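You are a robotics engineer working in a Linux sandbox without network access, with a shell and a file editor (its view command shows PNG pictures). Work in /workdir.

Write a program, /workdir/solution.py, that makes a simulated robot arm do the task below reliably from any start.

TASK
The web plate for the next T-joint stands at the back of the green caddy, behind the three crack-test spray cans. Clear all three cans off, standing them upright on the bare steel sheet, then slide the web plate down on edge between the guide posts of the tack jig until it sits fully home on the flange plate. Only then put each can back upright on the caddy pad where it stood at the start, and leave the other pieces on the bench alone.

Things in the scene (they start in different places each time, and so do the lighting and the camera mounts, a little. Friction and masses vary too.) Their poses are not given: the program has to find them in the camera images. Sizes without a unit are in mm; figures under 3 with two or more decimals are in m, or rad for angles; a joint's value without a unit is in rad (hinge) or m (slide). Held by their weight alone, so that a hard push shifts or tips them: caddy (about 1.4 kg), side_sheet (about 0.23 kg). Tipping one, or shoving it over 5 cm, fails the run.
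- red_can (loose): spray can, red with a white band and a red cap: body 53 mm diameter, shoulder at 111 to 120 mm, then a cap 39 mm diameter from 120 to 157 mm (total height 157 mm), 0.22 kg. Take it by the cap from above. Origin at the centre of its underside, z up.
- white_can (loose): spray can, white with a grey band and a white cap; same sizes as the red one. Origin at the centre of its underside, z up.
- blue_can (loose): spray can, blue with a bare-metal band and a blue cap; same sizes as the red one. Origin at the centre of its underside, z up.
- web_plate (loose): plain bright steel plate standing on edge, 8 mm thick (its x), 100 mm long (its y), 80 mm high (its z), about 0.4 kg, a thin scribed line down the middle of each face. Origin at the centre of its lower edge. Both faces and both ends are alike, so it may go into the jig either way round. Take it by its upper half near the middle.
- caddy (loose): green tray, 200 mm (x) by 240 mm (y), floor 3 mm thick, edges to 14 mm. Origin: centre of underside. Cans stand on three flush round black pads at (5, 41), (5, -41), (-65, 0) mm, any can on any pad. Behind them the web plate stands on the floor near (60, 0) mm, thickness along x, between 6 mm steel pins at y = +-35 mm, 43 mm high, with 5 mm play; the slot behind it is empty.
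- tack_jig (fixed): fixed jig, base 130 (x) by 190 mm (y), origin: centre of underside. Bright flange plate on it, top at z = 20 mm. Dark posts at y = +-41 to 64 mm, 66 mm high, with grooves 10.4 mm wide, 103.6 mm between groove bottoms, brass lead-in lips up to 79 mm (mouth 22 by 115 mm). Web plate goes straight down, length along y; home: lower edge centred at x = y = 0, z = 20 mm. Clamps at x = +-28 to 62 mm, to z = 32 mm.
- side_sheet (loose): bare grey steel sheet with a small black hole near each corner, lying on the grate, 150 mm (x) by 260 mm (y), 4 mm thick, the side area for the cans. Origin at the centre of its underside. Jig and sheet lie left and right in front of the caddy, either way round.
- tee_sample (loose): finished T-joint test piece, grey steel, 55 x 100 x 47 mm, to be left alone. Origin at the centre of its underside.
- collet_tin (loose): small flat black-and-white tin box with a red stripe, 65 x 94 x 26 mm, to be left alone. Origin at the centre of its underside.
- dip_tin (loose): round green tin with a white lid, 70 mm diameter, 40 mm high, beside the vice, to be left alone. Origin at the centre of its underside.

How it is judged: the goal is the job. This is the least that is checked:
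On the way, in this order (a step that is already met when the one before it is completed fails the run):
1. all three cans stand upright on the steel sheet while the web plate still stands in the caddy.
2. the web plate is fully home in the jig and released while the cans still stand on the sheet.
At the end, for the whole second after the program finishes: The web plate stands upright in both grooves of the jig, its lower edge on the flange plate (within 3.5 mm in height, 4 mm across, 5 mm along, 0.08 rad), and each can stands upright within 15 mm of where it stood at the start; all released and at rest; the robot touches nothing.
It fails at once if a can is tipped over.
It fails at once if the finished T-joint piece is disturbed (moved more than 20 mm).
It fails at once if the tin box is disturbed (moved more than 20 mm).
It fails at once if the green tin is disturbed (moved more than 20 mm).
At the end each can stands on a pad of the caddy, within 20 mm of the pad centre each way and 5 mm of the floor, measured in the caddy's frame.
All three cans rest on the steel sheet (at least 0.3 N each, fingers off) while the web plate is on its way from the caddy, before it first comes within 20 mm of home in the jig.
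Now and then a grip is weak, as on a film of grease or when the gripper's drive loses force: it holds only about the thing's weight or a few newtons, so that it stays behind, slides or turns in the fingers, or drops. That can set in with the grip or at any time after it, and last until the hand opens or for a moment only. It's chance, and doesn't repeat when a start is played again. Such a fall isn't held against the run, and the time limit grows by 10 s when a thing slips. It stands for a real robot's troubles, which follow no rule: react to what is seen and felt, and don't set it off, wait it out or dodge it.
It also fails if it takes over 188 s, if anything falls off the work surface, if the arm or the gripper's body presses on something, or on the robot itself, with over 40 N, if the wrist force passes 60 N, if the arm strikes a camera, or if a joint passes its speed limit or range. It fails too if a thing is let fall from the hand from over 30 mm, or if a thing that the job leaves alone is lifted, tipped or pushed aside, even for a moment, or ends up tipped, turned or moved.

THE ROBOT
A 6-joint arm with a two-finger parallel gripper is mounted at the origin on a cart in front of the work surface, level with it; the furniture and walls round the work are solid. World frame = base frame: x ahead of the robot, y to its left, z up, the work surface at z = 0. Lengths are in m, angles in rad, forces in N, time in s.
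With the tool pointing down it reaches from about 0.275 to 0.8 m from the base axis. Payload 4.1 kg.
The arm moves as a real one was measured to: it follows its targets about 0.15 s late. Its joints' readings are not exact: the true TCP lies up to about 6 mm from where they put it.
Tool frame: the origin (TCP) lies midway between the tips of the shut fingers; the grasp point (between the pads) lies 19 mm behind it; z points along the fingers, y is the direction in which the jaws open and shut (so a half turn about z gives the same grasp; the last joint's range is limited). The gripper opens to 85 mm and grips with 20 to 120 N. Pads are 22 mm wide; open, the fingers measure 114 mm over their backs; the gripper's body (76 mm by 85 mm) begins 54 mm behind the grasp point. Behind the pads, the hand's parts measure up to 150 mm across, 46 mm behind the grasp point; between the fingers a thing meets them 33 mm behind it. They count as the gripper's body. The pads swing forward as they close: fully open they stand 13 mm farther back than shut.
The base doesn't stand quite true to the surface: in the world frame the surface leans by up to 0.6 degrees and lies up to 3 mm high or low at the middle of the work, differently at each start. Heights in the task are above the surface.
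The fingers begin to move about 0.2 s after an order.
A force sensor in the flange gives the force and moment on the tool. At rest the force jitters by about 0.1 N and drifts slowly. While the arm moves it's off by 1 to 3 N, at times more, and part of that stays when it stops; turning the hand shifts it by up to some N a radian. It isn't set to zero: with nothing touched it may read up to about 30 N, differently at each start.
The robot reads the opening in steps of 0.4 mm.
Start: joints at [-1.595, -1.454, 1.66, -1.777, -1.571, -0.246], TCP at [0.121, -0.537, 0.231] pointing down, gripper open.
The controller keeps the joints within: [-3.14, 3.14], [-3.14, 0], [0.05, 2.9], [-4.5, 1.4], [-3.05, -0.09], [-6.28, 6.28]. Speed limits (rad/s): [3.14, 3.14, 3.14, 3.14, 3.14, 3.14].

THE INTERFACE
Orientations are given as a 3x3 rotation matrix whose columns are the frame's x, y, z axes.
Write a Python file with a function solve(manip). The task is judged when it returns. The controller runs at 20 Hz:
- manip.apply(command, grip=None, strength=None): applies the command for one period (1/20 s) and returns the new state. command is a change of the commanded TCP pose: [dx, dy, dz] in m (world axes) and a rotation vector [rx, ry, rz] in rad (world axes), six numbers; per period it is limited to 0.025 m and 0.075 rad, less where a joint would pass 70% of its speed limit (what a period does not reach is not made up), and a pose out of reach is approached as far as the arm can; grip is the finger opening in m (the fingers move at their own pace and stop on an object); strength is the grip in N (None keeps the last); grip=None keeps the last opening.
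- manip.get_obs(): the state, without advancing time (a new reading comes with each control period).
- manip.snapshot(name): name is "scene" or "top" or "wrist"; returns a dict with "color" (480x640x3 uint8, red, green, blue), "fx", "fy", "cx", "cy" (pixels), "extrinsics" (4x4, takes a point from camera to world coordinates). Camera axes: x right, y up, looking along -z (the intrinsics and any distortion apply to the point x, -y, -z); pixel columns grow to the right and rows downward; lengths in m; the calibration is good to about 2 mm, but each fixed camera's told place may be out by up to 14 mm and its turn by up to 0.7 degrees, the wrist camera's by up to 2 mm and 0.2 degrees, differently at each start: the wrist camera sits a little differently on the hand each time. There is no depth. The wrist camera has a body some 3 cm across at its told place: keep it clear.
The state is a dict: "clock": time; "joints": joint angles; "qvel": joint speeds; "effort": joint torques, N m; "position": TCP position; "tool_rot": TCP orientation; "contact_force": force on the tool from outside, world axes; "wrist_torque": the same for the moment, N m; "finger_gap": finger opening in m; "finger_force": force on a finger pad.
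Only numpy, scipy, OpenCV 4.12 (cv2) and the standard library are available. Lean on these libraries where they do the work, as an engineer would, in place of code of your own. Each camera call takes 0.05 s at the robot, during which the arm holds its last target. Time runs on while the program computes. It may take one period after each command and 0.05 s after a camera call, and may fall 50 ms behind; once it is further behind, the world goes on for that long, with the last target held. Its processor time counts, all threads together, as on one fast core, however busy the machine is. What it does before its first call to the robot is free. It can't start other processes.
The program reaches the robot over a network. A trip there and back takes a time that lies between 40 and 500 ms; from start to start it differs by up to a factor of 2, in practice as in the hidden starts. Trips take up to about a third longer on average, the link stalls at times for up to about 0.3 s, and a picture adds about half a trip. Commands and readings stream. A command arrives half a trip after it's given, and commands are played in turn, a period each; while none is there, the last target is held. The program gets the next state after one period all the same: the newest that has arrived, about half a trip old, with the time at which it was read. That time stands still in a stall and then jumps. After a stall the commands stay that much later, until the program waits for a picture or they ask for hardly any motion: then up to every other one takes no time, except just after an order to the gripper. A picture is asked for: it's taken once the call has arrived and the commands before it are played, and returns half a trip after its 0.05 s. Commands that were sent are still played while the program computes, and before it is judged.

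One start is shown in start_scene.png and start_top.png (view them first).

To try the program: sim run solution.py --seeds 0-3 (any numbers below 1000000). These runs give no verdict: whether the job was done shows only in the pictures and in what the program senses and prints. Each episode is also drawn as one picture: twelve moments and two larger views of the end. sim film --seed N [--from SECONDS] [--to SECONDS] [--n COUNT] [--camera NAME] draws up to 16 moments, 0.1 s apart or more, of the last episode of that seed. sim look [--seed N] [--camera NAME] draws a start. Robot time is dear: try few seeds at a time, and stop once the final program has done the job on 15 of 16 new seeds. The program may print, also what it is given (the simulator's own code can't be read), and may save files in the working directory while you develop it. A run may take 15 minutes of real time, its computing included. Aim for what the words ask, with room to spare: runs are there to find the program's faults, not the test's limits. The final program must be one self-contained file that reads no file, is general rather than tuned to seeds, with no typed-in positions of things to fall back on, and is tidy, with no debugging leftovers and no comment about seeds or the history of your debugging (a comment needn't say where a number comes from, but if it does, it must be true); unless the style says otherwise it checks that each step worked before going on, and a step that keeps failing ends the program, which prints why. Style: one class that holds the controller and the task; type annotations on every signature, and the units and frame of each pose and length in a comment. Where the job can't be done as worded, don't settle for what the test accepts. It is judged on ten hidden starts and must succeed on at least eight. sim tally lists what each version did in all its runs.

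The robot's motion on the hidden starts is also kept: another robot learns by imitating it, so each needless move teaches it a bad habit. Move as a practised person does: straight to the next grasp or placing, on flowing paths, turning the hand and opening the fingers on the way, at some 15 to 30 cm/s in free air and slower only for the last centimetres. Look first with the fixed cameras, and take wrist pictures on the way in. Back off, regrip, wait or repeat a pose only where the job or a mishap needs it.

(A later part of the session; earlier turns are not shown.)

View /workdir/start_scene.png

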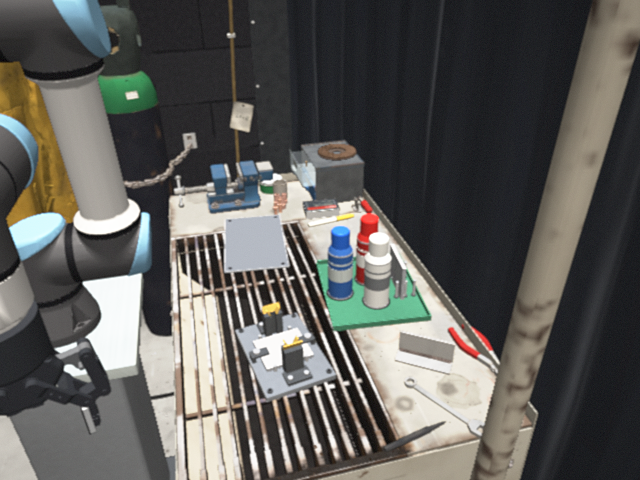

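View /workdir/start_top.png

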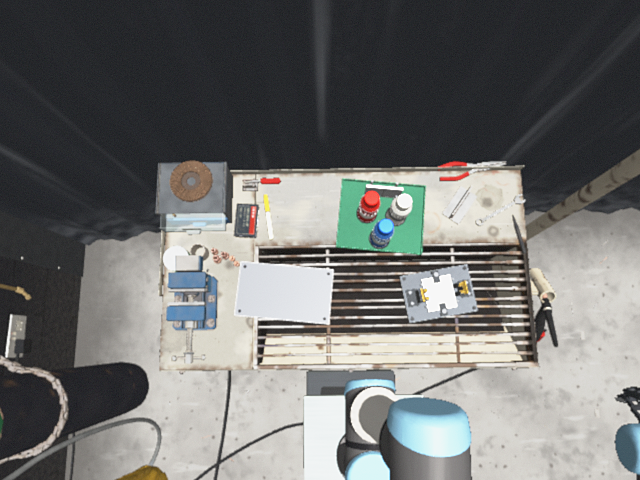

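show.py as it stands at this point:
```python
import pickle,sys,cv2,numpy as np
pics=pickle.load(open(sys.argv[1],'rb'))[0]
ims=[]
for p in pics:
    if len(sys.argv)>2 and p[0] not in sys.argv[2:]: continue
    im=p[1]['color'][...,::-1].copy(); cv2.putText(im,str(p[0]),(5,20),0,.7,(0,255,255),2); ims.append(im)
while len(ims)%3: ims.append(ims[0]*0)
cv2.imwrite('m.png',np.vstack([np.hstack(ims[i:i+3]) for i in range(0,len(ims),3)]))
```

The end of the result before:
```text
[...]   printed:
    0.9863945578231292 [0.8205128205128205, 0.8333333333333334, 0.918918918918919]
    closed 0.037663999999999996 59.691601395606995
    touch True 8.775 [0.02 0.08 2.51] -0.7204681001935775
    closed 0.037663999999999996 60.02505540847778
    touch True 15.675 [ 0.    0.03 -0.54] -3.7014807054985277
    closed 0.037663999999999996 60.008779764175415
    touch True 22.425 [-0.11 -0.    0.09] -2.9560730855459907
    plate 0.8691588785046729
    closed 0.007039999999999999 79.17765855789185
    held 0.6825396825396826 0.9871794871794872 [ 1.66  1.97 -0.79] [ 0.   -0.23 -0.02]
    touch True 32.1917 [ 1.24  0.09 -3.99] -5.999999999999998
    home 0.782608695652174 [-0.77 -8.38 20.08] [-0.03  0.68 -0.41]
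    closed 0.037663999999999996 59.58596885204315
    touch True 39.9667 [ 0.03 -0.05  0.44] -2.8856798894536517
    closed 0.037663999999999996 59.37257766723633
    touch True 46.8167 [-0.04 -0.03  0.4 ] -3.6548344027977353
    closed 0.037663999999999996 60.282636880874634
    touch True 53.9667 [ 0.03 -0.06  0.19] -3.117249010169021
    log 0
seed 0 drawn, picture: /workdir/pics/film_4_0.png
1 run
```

```bash
cd /workdir; cat > tr.py <<'E'
import pickle,sys,numpy as np
np.set_printoptions(precision=1,suppress=True,linewidth=170,floatmode='fixed')
pics,log=pickle.load(open(f'd/r_{sys.argv[1]}.pkl','rb'))
for a in sys.argv[2:]:
  t0,t1=map(float,a.split('-')); print('--')
  for p,g,s,o in log:
    if t0<=o['clock']<=t1: print(f"{o['clock']:.2f}",p*1000,o['position']*1000,o['contact_force'],np.round(o['wrist_torque']*10,1),f"{o['finger_gap']*1000:.1f} {o['finger_force']:.0f}",g or '',s or '')
E
python3 tr.py 0 3.5-9.6 30-33; python3 show.py d/r_0.pkl
```

View /workdir/m.png

View /workdir/pics/film_4_0.png

```text
--
3.88 [593.6 -15.9 279.8] [593.6 -15.9 280.0] [  9.1   9.9 -20.3] [ 4.1 -1.2  1.3] 85.5 0 0.06 
3.92 [593.3 -15.9 278.8] [593.6 -15.9 280.0] [  8.9  10.1 -20.3] [ 4.1 -1.2  1.3] 85.5 0  
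3.98 [592.8 -16.1 276.2] [593.6 -15.8 280.0] [  9.1  10.0 -20.1] [ 4.1 -1.1  1.3] 85.5 0  
4.03 [591.8 -16.5 272.0] [593.6 -15.8 280.0] [  8.9  10.1 -20.2] [ 4.1 -1.1  1.2] 85.5 0  
4.08 [590.5 -16.9 266.0] [593.6 -15.9 279.9] [  9.0  10.2 -19.9] [ 4.1 -1.2  1.3] 85.5 0  
4.12 [588.8 -17.5 258.3] [593.5 -16.0 279.3] [  9.4   9.6 -19.6] [ 4.0 -1.4  1.2] 85.5 0  
4.17 [586.7 -18.2 249.0] [593.2 -16.0 277.9] [  9.5  10.3 -19.2] [ 4.3 -1.6  1.4] 83.1 0  
4.22 [584.3 -19.1 237.9] [592.7 -16.3 275.3] [ 10.5   9.9 -18.3] [ 4.2 -1.8  1.4] 76.7 0  
4.28 [581.5 -20.0 225.5] [591.8 -16.6 271.3] [ 10.1  10.5 -18.2] [ 4.3 -1.7  1.3] 69.7 0  
4.33 [578.8 -21.0 212.4] [590.6 -17.0 265.6] [  8.5  10.7 -18.8] [ 4.4 -1.3  1.4] 62.7 0  
4.38 [576.5 -21.7 199.2] [589.1 -17.6 258.3] [  8.9  11.4 -18.2] [ 4.3 -1.6  1.3] 60.2 0  
4.42 [575.0 -22.2 186.5] [587.2 -18.3 249.4] [  9.3  10.8 -18.5] [ 4.4 -1.8  1.4] 59.8 0  
4.47 [574.3 -22.5 175.1] [585.0 -19.1 238.9] [ 10.1  11.5 -19.2] [ 4.2 -1.6  1.3] 59.8 0  
4.53 [574.1 -22.6 165.5] [582.6 -20.0 227.3] [ 10.0  11.1 -18.8] [ 4.0 -1.4  1.3] 59.8 0  
4.58 [574.0 -22.6 157.6] [580.2 -20.8 214.9] [  9.4  10.8 -20.0] [ 4.1 -1.1  1.4] 59.8 0  
4.62 [574.0 -22.6 151.4] [578.2 -21.5 202.4] [ 10.0   9.5 -19.4] [ 3.9 -1.1  1.3] 59.8 0  
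4.67 [574.0 -22.6 146.8] [576.6 -22.0 190.3] [  9.2   9.9 -19.7] [ 4.3 -1.0  1.4] 59.8 0  
4.72 [574.0 -22.6 143.1] [575.6 -22.3 179.3] [  9.2  10.4 -20.1] [ 4.1 -0.9  1.4] 59.8 0  
4.78 [574.0 -22.6 139.6] [574.9 -22.5 169.6] [  8.7   9.3 -19.7] [ 3.9 -1.2  1.3] 59.8 0  
4.83 [574.0 -22.6 136.1] [574.5 -22.5 161.5] [  9.7  10.4 -20.7] [ 4.1 -1.4  1.4] 59.8 0  
4.88 [574.0 -22.6 132.6] [574.3 -22.6 154.8] [  9.3  10.0 -20.3] [ 4.2 -1.2  1.4] 59.8 0  
4.92 [574.0 -22.6 129.5] [574.1 -22.6 149.6] [  9.8  11.0 -19.6] [ 4.4 -1.4  1.4] 59.8 0  
4.97 [574.0 -22.6 127.5] [574.1 -22.6 145.0] [  9.1   9.9 -20.1] [ 4.1 -1.1  1.3] 59.8 0  
5.03 [574.0 -22.6 126.8] [574.1 -22.6 141.0] [  9.4  10.3 -19.4] [ 4.1 -1.3  1.4] 59.8 0  
5.08 [574.0 -22.6 126.7] [574.1 -22.6 137.3] [  9.6   9.5 -19.6] [ 3.9 -1.4  1.3] 59.8 0  
5.12 [574.0 -22.6 126.7] [574.1 -22.6 133.9] [  8.4  10.1 -20.0] [ 4.0 -1.4  1.3] 59.8 0  
5.17 [574.0 -22.6 126.7] [574.0 -22.6 131.1] [  8.5   9.2 -19.5] [ 4.0 -1.2  1.2] 59.8 0  60
5.22 [574.0 -22.6 126.7] [574.0 -22.6 129.1] [  9.6   9.8 -18.9] [ 4.0 -1.4  1.3] 59.8 0  
5.28 [574.0 -22.6 126.7] [574.0 -22.6 127.9] [  9.2   9.9 -19.3] [ 4.0 -1.3  1.3] 59.8 0  
5.33 [574.0 -22.6 126.7] [574.0 -22.6 127.3] [  9.6  10.5 -20.0] [ 4.2 -1.4  1.4] 59.8 0  
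5.38 [574.0 -22.6 126.7] [574.0 -22.6 127.0] [  9.4  10.8 -19.3] [ 4.2 -1.4  1.3] 59.8 0  
5.42 [574.0 -22.6 126.7] [574.0 -22.6 126.8] [  9.4  10.4 -19.3] [ 4.1 -1.4  1.3] 59.8 0  
5.47 [574.0 -22.6 126.7] [574.0 -22.6 126.7] [  9.4  10.4 -19.3] [ 4.2 -1.4  1.4] 57.7 0  
5.53 [574.0 -22.6 126.7] [574.0 -22.6 126.7] [  9.5  10.1 -19.4] [ 4.1 -1.4  1.3] 50.7 0  
5.58 [574.0 -22.6 126.7] [574.0 -22.6 126.7] [  9.6  10.4 -19.7] [ 4.1 -1.6  1.3] 42.9 0  
5.62 [574.0 -22.6 126.7] [574.2 -22.6 126.9] [  8.0  10.2 -15.8] [4.4 3.0 1.3] 37.7 60  
5.67 [574.0 -22.6 126.7] [574.2 -22.6 126.9] [  9.2  10.3 -16.7] [4.5 0.4 1.3] 37.7 60  
5.72 [574.0 -22.6 126.9] [574.2 -22.6 126.9] [  9.1  10.2 -16.2] [4.3 0.4 1.3] 37.7 60  
5.78 [574.0 -22.6 127.9] [574.2 -22.6 126.9] [  9.2  10.3 -16.2] [4.5 0.4 1.4] 37.7 60  
5.83 [574.0 -22.6 130.5] [574.2 -22.6 126.9] [  9.1  10.2 -16.6] [4.5 0.5 1.3] 37.7 60  
5.88 [574.0 -22.6 134.9] [574.2 -22.6 126.9] [  9.2  10.1 -16.8] [ 4.4 -0.0  1.3] 37.7 60  
5.92 [574.0 -22.6 140.9] [574.1 -22.6 127.0] [  9.8  10.1 -19.4] [ 4.0 -1.7  1.3] 37.7 60  
5.97 [573.8 -22.2 147.7] [573.9 -22.6 127.3] [  9.4  10.0 -21.7] [ 4.1 -1.2  1.3] 37.7 60  
6.03 [573.2 -21.0 153.4] [573.8 -22.5 128.6] [  9.2  11.0 -22.2] [ 4.4 -1.1  1.4] 37.7 60  
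6.08 [571.9 -18.6 157.6] [573.8 -22.5 131.2] [  9.4  11.3 -22.9] [ 4.4 -1.2  1.4] 37.7 60  
6.12 [570.0 -15.1 160.5] [573.8 -22.5 135.3] [  9.4  10.6 -23.0] [ 4.2 -1.4  1.3] 37.7 60  
6.17 [567.4 -10.2 162.1] [573.7 -22.3 140.4] [  9.4  10.1 -21.1] [ 3.8 -1.6  1.4] 37.7 60  
6.22 [563.9  -3.7 162.6] [573.5 -21.7 145.9] [  9.1   8.5 -21.9] [ 3.3 -1.7  1.3] 37.7 60  
6.28 [559.5   4.3 162.7] [572.8 -20.3 151.0] [  9.3  10.2 -21.5] [ 3.6 -1.9  1.4] 37.7 60  
6.33 [554.3  14.0 162.7] [571.6 -18.0 155.1] [  9.3   9.6 -20.3] [ 3.3 -1.9  1.4] 37.7 60  
6.38 [548.4  24.9 162.7] [569.8 -14.6 158.2] [ 11.0   9.4 -21.3] [ 2.9 -2.2  1.4] 37.7 60  
6.42 [542.1  36.7 162.7] [567.2  -9.8 160.1] [  8.9   9.3 -21.5] [ 2.8 -1.9  1.3] 37.7 60  
6.47 [535.6  48.5 162.7] [563.8  -3.5 161.3] [  9.6   9.6 -20.8] [ 2.8 -2.1  1.3] 37.7 60  
6.53 [529.2  60.4 162.7] [559.7   4.2 161.9] [  9.6   7.9 -22.0] [ 2.6 -2.1  1.3] 37.7 60  
6.58 [522.8  72.3 162.7] [554.8  13.4 162.2] [  9.4   9.4 -21.3] [ 3.2 -2.1  1.4] 37.7 60  
6.62 [516.4  84.2 162.7] [549.3  23.7 162.3] [  9.2   9.6 -21.1] [ 3.3 -1.6  1.3] 37.7 60  
6.67 [510.0  96.1 162.7] [543.4  34.7 162.5] [  9.6   9.9 -21.1] [ 3.8 -1.4  1.3] 37.7 60  
6.72 [503.6 107.9 162.7] [537.3  46.2 162.5] [ 10.6   9.8 -21.1] [ 3.9 -1.6  1.3] 37.7 60  
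6.78 [497.2 119.8 162.7] [531.0  57.9 162.5] [  9.2   9.8 -21.7] [ 4.0 -1.3  1.4] 37.7 60  
6.83 [490.7 131.7 162.7] [524.7  69.7 162.6] [ 11.1   9.8 -21.4] [ 4.1 -1.6  1.4] 37.7 60  
6.88 [484.3 143.6 162.7] [518.3  81.5 162.6] [ 10.2  10.1 -20.2] [ 4.2 -1.4  1.3] 37.7 60  
6.92 [477.9 155.4 162.7] [511.9  93.3 162.6] [  8.7  10.6 -20.7] [ 4.1 -1.4  1.4] 37.7 60  
6.97 [471.5 167.3 162.7] [505.5 105.2 162.6] [  9.6  10.6 -20.7] [ 4.3 -1.3  1.3] 37.7 60  
7.03 [465.1 179.2 162.7] [499.1 117.1 162.6] [  9.8   8.9 -21.8] [ 3.8 -1.4  1.2] 37.7 60  
7.08 [458.7 191.1 162.7] [492.7 128.9 162.6] [  9.8  10.3 -20.4] [ 4.1 -1.6  1.3] 37.7 60  
7.12 [452.3 203.0 162.7] [486.3 140.8 162.6] [  9.0  10.8 -19.7] [ 4.1 -1.4  1.4] 37.7 60  
7.17 [445.8 214.8 162.7] [479.9 152.7 162.6] [  9.2  11.0 -21.2] [ 4.1 -1.4  1.3] 37.7 60  
7.22 [439.4 226.7 162.7] [473.5 164.6 162.6] [ 10.0  10.0 -21.7] [ 3.8 -1.5  1.3] 37.7 60  
7.28 [433.0 238.6 162.7] [467.1 176.4 162.6] [  9.9   9.4 -22.2] [ 3.8 -1.6  1.3] 37.7 60  
7.33 [426.6 250.5 162.7] [460.7 188.3 162.5] [ 10.3  10.3 -21.8] [ 3.9 -1.3  1.2] 37.7 60  
7.38 [420.3 262.2 162.7] [454.3 200.2 162.6] [ 10.4  10.3 -21.3] [ 4.0 -1.6  1.3] 37.7 60  
7.42 [414.3 273.3 162.7] [447.9 212.0 162.6] [  8.8  10.9 -21.8] [ 4.0 -1.4  1.3] 37.7 60  
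7.47 [409.1 283.0 162.7] [441.5 223.9 162.5] [  9.7  10.8 -21.3] [ 3.9 -1.7  1.3] 37.7 60  
7.53 [404.6 291.1 162.6] [435.0 235.7 162.5] [ 10.2  10.7 -21.5] [ 4.0 -1.7  1.3] 37.7 60  
7.58 [401.1 297.7 162.2] [428.7 247.5 162.5] [ 10.2  10.8 -22.9] [ 4.3 -1.3  1.3] 37.7 60  
7.62 [398.4 302.7 160.7] [422.5 258.9 162.5] [  9.1  10.9 -22.9] [ 4.7 -1.1  1.3] 37.7 60  
7.67 [396.6 306.0 158.3] [416.7 269.5 162.5] [  8.0  11.0 -21.8] [ 5.0 -0.8  1.3] 37.7 60  
7.72 [395.5 308.1 155.6] [411.5 279.1 162.5] [  8.6  11.7 -22.6] [ 5.3 -0.8  1.3] 37.7 60  
7.78 [394.8 309.4 152.4] [407.0 287.4 162.2] [  9.1  11.9 -21.3] [ 5.6 -0.9  1.4] 37.7 60  
7.83 [394.4 310.1 149.1] [403.2 294.2 161.5] [  9.2  11.2 -21.3] [ 5.2 -0.7  1.2] 37.7 60  
7.88 [394.2 310.4 145.6] [400.3 299.5 160.1] [  9.6  11.7 -20.4] [ 5.2 -0.9  1.3] 37.7 60  
7.92 [394.2 310.5 142.1] [398.1 303.4 158.1] [  9.4  11.4 -21.1] [ 5.0 -0.9  1.3] 37.7 60  
7.97 [394.2 310.5 138.8] [396.6 306.1 155.5] [  8.7  10.2 -21.1] [ 4.6 -1.0  1.2] 37.7 60  
8.03 [394.2 310.5 136.5] [395.5 307.9 152.6] [  9.4  10.9 -21.4] [ 4.8 -1.2  1.3] 37.7 60  
8.07 [394.2 310.5 135.4] [394.9 309.1 149.5] [  9.9  11.6 -21.3] [ 4.5 -1.4  1.4] 37.7 60  
8.12 [394.2 310.5 134.7] [394.5 309.7 146.2] [  9.0  10.9 -20.7] [ 4.4 -1.3  1.3] 37.7 60  
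8.18 [394.2 310.5 134.1] [394.3 310.1 142.9] [  9.0  10.8 -21.2] [ 4.1 -1.3  1.3] 37.7 60  
8.22 [394.2 310.5 133.5] [394.2 310.2 140.1] [  8.7  10.6 -20.6] [ 4.1 -1.3  1.3] 37.7 60  
8.28 [394.2 310.5 132.9] [394.1 310.3 137.9] [  9.3  10.4 -21.1] [ 4.0 -1.3  1.3] 37.7 60  
8.32 [394.2 310.5 132.3] [394.1 310.4 136.4] [  9.1   9.3 -20.3] [ 3.7 -1.3  1.3] 37.7 60  
8.38 [394.2 310.5 131.7] [394.1 310.4 135.2] [  9.1   9.7 -21.2] [ 3.8 -1.3  1.3] 37.7 60  
8.43 [394.2 310.5 131.1] [394.1 310.4 134.4] [  9.1  10.1 -20.7] [ 3.9 -1.4  1.3] 37.7 60  
8.47 [394.2 310.5 130.5] [394.1 310.4 133.7] [  9.3  10.1 -20.6] [ 3.9 -1.5  1.3] 37.7 60  
8.53 [394.2 310.5 129.9] [394.1 310.4 133.0] [  9.3  10.5 -21.1] [ 3.9 -1.5  1.3] 37.7 60  
8.57 [394.2 310.5 129.3] [394.1 310.4 132.4] [  9.5  10.4 -21.2] [ 4.0 -1.4  1.3] 37.7 60  
8.62 [394.2 310.5 128.7] [394.1 310.4 131.8] [  9.4   9.8 -21.4] [ 3.9 -1.4  1.3] 37.7 60  
8.68 [394.2 310.5 128.1] [394.1 310.4 131.2] [  9.3  10.2 -21.3] [ 4.0 -1.5  1.3] 37.7 60  
8.72 [394.2 310.5 127.5] [394.1 310.4 130.6] [  9.5  10.4 -19.3] [ 4.0 -0.9  1.2] 37.7 60  
8.78 [394.2 310.5 126.9] [394.2 310.5 130.2] [  9.0  11.1 -12.7] [5.9 4.7 1.0] 37.7 61  
8.82 [394.2 310.5 130.2] [394.4 310.8 130.0] [ 6.6 12.2 -5.5] [ 7.7 11.3  0.7] 37.7 62  
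8.88 [394.2 310.5 130.2] [394.5 311.0 129.8] [ 5.0 12.7  1.6] [ 9.0 17.8  0.4] 37.7 63 0.06 
8.93 [394.2 310.5 130.2] [394.7 311.2 129.6] [ 3.2 13.2  9.7] [10.1 24.6  0.3] 37.7 63  
8.97 [394.2 310.5 130.2] [394.7 311.3 129.7] [ 3.4 12.2  6.7] [ 8.5 23.9  0.3] 37.7 63  
9.03 [394.2 310.5 130.2] [394.5 311.1 129.9] [ 5.1 10.9 -5.8] [ 5.4 15.0  0.5] 37.7 62  
9.07 [394.2 310.5 130.2] [394.3 310.8 130.1] [  6.6  10.2 -11.7] [4.3 8.8 0.7] 37.7 61  
9.12 [394.2 310.5 130.2] [394.3 310.7 130.2] [  7.4  10.4 -14.1] [4.0 5.7 0.9] 37.7 61  
9.18 [394.2 310.5 130.2] [394.2 310.6 130.2] [  9.0  10.1 -19.2] [ 3.8 -1.4  1.3] 40.1 0  
9.22 [394.2 310.5 130.2] [394.2 310.5 130.2] [  8.8   9.8 -19.2] [ 3.8 -1.2  1.2] 47.2 0  
9.27 [394.2 310.5 130.4] [394.2 310.5 130.2] [  9.1  10.1 -18.9] [ 3.9 -1.2  1.3] 53.2 0 0.06 
9.32 [394.2 310.5 131.4] [394.2 310.5 130.2] [  8.9  10.2 -19.0] [ 3.9 -1.3  1.2] 59.8 0  
9.38 [394.2 310.5 134.0] [394.2 310.5 130.2] [  9.2  10.2 -19.0] [ 3.9 -1.4  1.2] 59.8 0  
9.43 [394.2 310.5 138.4] [394.2 310.5 130.2] [  9.0  10.1 -19.0] [ 3.9 -1.3  1.3] 59.8 0  
9.45 [394.2 310.5 144.5] [394.2 310.5 130.2] [  9.0  10.1 -19.3] [ 3.8 -1.4  1.2] 59.8 0  
9.53 [394.2 310.5 152.4] [394.1 310.4 130.9] [  9.5  10.1 -20.0] [ 3.9 -1.5  1.3] 59.8 0  
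9.57 [394.2 310.4 161.5] [394.1 310.4 132.3] [  9.1  10.2 -20.2] [ 3.9 -1.2  1.3] 59.8 0  
--
30.04 [ 402.2 -208.6  136.2] [ 402.4 -207.3  139.4] [  8.0  12.0 -23.7] [ 4.6 -0.6  1.4] 7.0 78  
30.09 [ 401.8 -209.6  133.0] [ 402.4 -207.3  139.4] [  8.2  12.1 -23.8] [ 4.6 -0.7  1.3] 7.0 78  
30.14 [ 401.6 -210.3  129.7] [ 402.4 -207.3  139.2] [  8.2  12.4 -23.1] [ 4.7 -0.8  1.4] 7.0 78  
30.15 [ 401.4 -210.7  126.2] [ 402.4 -207.3  139.2] [  7.9  12.2 -23.2] [ 4.8 -0.7  1.3] 7.0 78  
30.15 [ 401.3 -210.9  122.7] [ 402.4 -207.3  139.2] [  7.9  12.2 -23.2] [ 4.8 -0.7  1.3] 7.0 78  
30.15 [ 401.3 -210.9  119.2] [ 402.4 -207.3  139.2] [  7.9  12.2 -23.2] [ 4.8 -0.7  1.3] 7.0 78  
30.34 [ 401.3 -210.8  115.7] [ 401.8 -209.2  133.1] [  8.4  11.5 -24.4] [ 3.9 -0.9  1.2] 7.0 78  
30.39 [ 401.2 -210.8  112.2] [ 401.5 -209.6  131.4] [  8.3  11.8 -24.6] [ 4.1 -0.8  1.3] 7.0 78  
30.44 [ 401.2 -210.8  108.7] [ 401.4 -209.8  130.4] [  8.4  11.2 -23.4] [ 4.2 -0.9  1.2] 7.0 78  
30.49 [ 401.2 -210.7  105.2] [ 401.5 -210.1  129.3] [  8.4  12.0 -22.3] [ 4.2 -1.2  1.3] 7.0 78  
30.54 [ 401.1 -210.7  101.7] [ 401.4 -210.4  127.4] [  7.7  11.3 -22.3] [ 4.0 -0.9  1.3] 7.0 78  
30.59 [ 401.1 -210.7   98.2] [ 401.3 -210.5  124.7] [  8.2  11.6 -22.8] [ 4.1 -1.0  1.3] 7.0 78  
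30.64 [ 401.1 -210.6   94.7] [ 401.2 -210.6  121.7] [  6.8  11.5 -23.3] [ 4.1 -0.7  1.2] 7.0 78  
30.69 [ 401.1 -210.6   91.2] [ 401.2 -210.7  118.4] [  7.1  11.8 -22.5] [ 4.2 -0.9  1.3] 7.0 78  
30.73 [ 401.0 -210.6   87.7] [ 401.1 -210.7  115.6] [  6.7  12.1 -22.5] [ 4.3 -0.8  1.2] 7.0 78  
30.79 [ 401.0 -210.6   84.2] [ 401.1 -210.6  111.6] [  7.5  12.1 -22.5] [ 4.1 -1.0  1.2] 7.0 78  
30.84 [ 401.0 -210.5   80.7] [ 401.1 -210.6  108.1] [  8.1  11.7 -22.8] [ 4.1 -1.2  1.2] 7.0 78  
30.89 [ 400.9 -210.5   77.2] [ 401.3 -210.6  104.8] [ 13.0  11.6 -17.9] [  5.8 -20.3   0.6] 7.0 79  
30.94 [ 400.9 -210.5   73.7] [ 401.8 -210.7  101.7] [ 13.6  12.3 -20.6] [  9.5 -22.4   0.6] 7.0 78  
30.99 [ 400.9 -210.4   70.3] [ 401.8 -210.6   98.1] [ 15.5  12.3 -20.9] [  6.9 -25.0  -0.3] 7.0 78  
31.04 [ 400.9 -210.4   67.7] [ 401.8 -210.5   94.6] [ 16.0  12.2 -21.9] [  7.3 -26.0  -0.3] 7.0 78  
31.09 [ 400.9 -210.4   66.4] [ 401.8 -210.5   91.1] [ 15.9  12.6 -20.9] [  7.6 -26.6  -0.3] 7.0 78  
31.14 [ 400.9 -210.4   65.6] [ 401.8 -210.5   87.7] [ 16.8  12.7 -20.1] [  7.8 -28.0  -0.3] 7.0 78  
31.18 [ 400.9 -210.4   65.0] [ 401.8 -210.4   84.8] [ 17.3  13.0 -21.0] [  8.2 -28.6  -0.3] 7.0 78  
31.24 [ 400.9 -210.4   64.4] [ 401.8 -210.4   80.7] [ 18.1  13.6 -21.6] [  8.5 -29.7  -0.2] 7.0 79  
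31.29 [ 400.9 -210.4   63.8] [ 401.9 -210.4   77.2] [ 17.9  13.5 -21.7] [  8.5 -30.9  -0.2] 7.0 79  
31.34 [ 400.9 -210.4   63.2] [ 401.9 -210.3   74.0] [ 18.3  12.5 -20.3] [  8.2 -32.6  -0.2] 7.0 79  
31.38 [ 400.9 -210.4   62.6] [ 401.9 -210.3   71.6] [ 19.3  13.2 -21.3] [  8.0 -34.1  -0.1] 7.0 79  
31.44 [ 400.9 -210.4   62.0] [ 401.9 -210.3   69.1] [ 19.9  12.5 -20.4] [  7.7 -35.4  -0.1] 7.0 79  
31.49 [ 400.9 -210.4   61.4] [ 402.0 -210.3   67.7] [ 20.0  12.4 -20.2] [  7.2 -36.4  -0.1] 7.0 79  
31.54 [ 400.9 -210.4   60.8] [ 402.0 -210.3   66.5] [ 20.2  12.8 -19.8] [  7.6 -36.3  -0.1] 7.0 79  
31.59 [ 400.9 -210.4   60.2] [ 402.0 -210.3   65.7] [ 19.9  12.8 -20.1] [  7.9 -36.1  -0.2] 7.0 79  
31.64 [ 400.9 -210.4   59.6] [ 402.0 -210.3   65.0] [ 19.8  12.9 -19.8] [  8.3 -36.0  -0.2] 7.0 79  
31.69 [ 400.9 -210.4   59.0] [ 402.0 -210.3   64.3] [ 20.3  13.4 -20.3] [  8.5 -36.1  -0.1] 7.0 79  
31.74 [ 400.9 -210.4   58.4] [ 402.0 -210.3   63.7] [ 20.3  13.3 -19.7] [  8.6 -36.1  -0.2] 7.0 79  
31.79 [ 400.9 -210.4   57.8] [ 402.0 -210.3   63.1] [ 20.5  13.3 -19.8] [  8.8 -36.2  -0.2] 7.0 79  
31.84 [ 400.9 -210.4   57.3] [ 402.0 -210.3   62.5] [ 20.7  13.3 -19.8] [  9.0 -36.3  -0.2] 7.0 79  
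31.89 [ 400.9 -210.4   56.8] [ 402.0 -210.3   61.9] [ 21.0  13.2 -19.9] [  9.0 -36.5  -0.2] 7.0 79  
31.94 [ 400.9 -210.4   56.6] [ 402.0 -210.3   61.3] [ 21.2  13.2 -20.1] [  9.3 -36.6  -0.2] 7.0 79  
31.99 [ 400.9 -210.4   56.5] [ 402.0 -210.3   60.7] [ 21.3  13.3 -19.9] [  9.5 -36.6  -0.2] 7.0 79  
32.04 [ 400.9 -210.4   56.5] [ 402.0 -210.3   60.1] [ 21.4  13.9 -19.8] [  9.6 -36.7  -0.2] 7.0 79  
32.09 [ 400.9 -210.4   56.5] [ 402.0 -210.3   59.5] [ 21.2  13.6 -20.1] [  9.7 -36.7  -0.2] 7.0 79  
32.14 [ 400.9 -210.4   56.5] [ 402.0 -210.3   58.9] [ 20.9  13.4 -19.4] [  9.8 -36.8  -0.2] 7.0 79  
32.19 [ 400.9 -210.4   56.5] [ 402.1 -210.3   58.5] [13.3 20.4  0.9] [ 28.0 -17.3   0.0] 7.0 82  
32.24 [ 400.9 -210.4   58.5] [ 402.2 -210.3   58.4] [ 8.7 24.4 11.2] [38.3 -5.3 -0.0] 7.0 84  
32.29 [ 400.9 -210.4   58.5] [ 402.2 -210.4   58.3] [ 6.3 26.8 18.0] [44.8  2.1 -0.0] 7.0 85 0.06 
32.34 [ 400.9 -210.4   58.5] [ 402.3 -210.4   58.3] [ 5.0 27.9 20.9] [47.8  5.9 -0.1] 7.0 85  
32.39 [ 400.9 -210.4   58.5] [ 402.3 -210.4   58.3] [ 4.6 28.4 21.6] [48.4  7.0 -0.0] 7.0 85  
32.44 [ 400.9 -210.4   58.5] [ 402.2 -210.3   58.5] [10.4 21.6  2.0] [31.5 -9.5  0.3] 7.0 82  
32.49 [ 400.9 -210.4   58.5] [ 402.1 -210.3   58.6] [ 17.2  15.8 -14.8] [ 15.9 -27.7  -0.1] 7.0 79  
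32.54 [ 400.9 -210.4   58.5] [ 402.0 -210.3   58.6] [ 20.6  13.0 -21.7] [  9.1 -36.7  -0.2] 7.0 78  
32.59 [ 400.9 -210.4   58.5] [ 402.0 -210.2   58.7] [ 22.1  11.6 -24.6] [  6.2 -40.6  -0.2] 7.0 78  
32.64 [ 400.9 -210.4   58.5] [ 401.4 -210.3   58.5] [  7.7  10.5 -18.5] [ 3.6 -1.0  1.2] 12.0 0  
32.69 [ 400.9 -210.4   58.7] [ 401.0 -210.4   58.4] [  7.3  11.1 -18.6] [ 3.9 -0.8  1.2] 19.0 0  
32.74 [ 400.9 -210.4   59.7] [ 400.9 -210.4   58.4] [  7.8  11.6 -18.7] [ 4.0 -0.9  1.2] 26.8 0  
32.79 [ 400.9 -210.4   62.3] [ 400.9 -210.4   58.5] [  7.3  11.1 -18.4] [ 4.0 -0.9  1.2] 34.1 0  
32.83 [ 400.9 -210.4   66.7] [ 400.9 -210.4   58.5] [  7.5  11.3 -18.6] [ 4.0 -0.8  1.1] 40.5 0  
32.89 [ 400.9 -210.4   72.8] [ 400.9 -210.4   58.5] [  7.4  11.2 -18.5] [ 4.0 -0.9  1.2] 48.9 0  
32.94 [ 400.9 -210.4   80.7] [ 400.8 -210.4   58.7] [  7.2  11.2 -19.0] [ 3.9 -0.9  1.2] 56.3 0  
32.99 [ 400.9 -210.4   90.3] [ 400.8 -210.3   59.5] [  7.5  11.2 -19.3] [ 4.0 -0.9  1.2] 59.8 0
```

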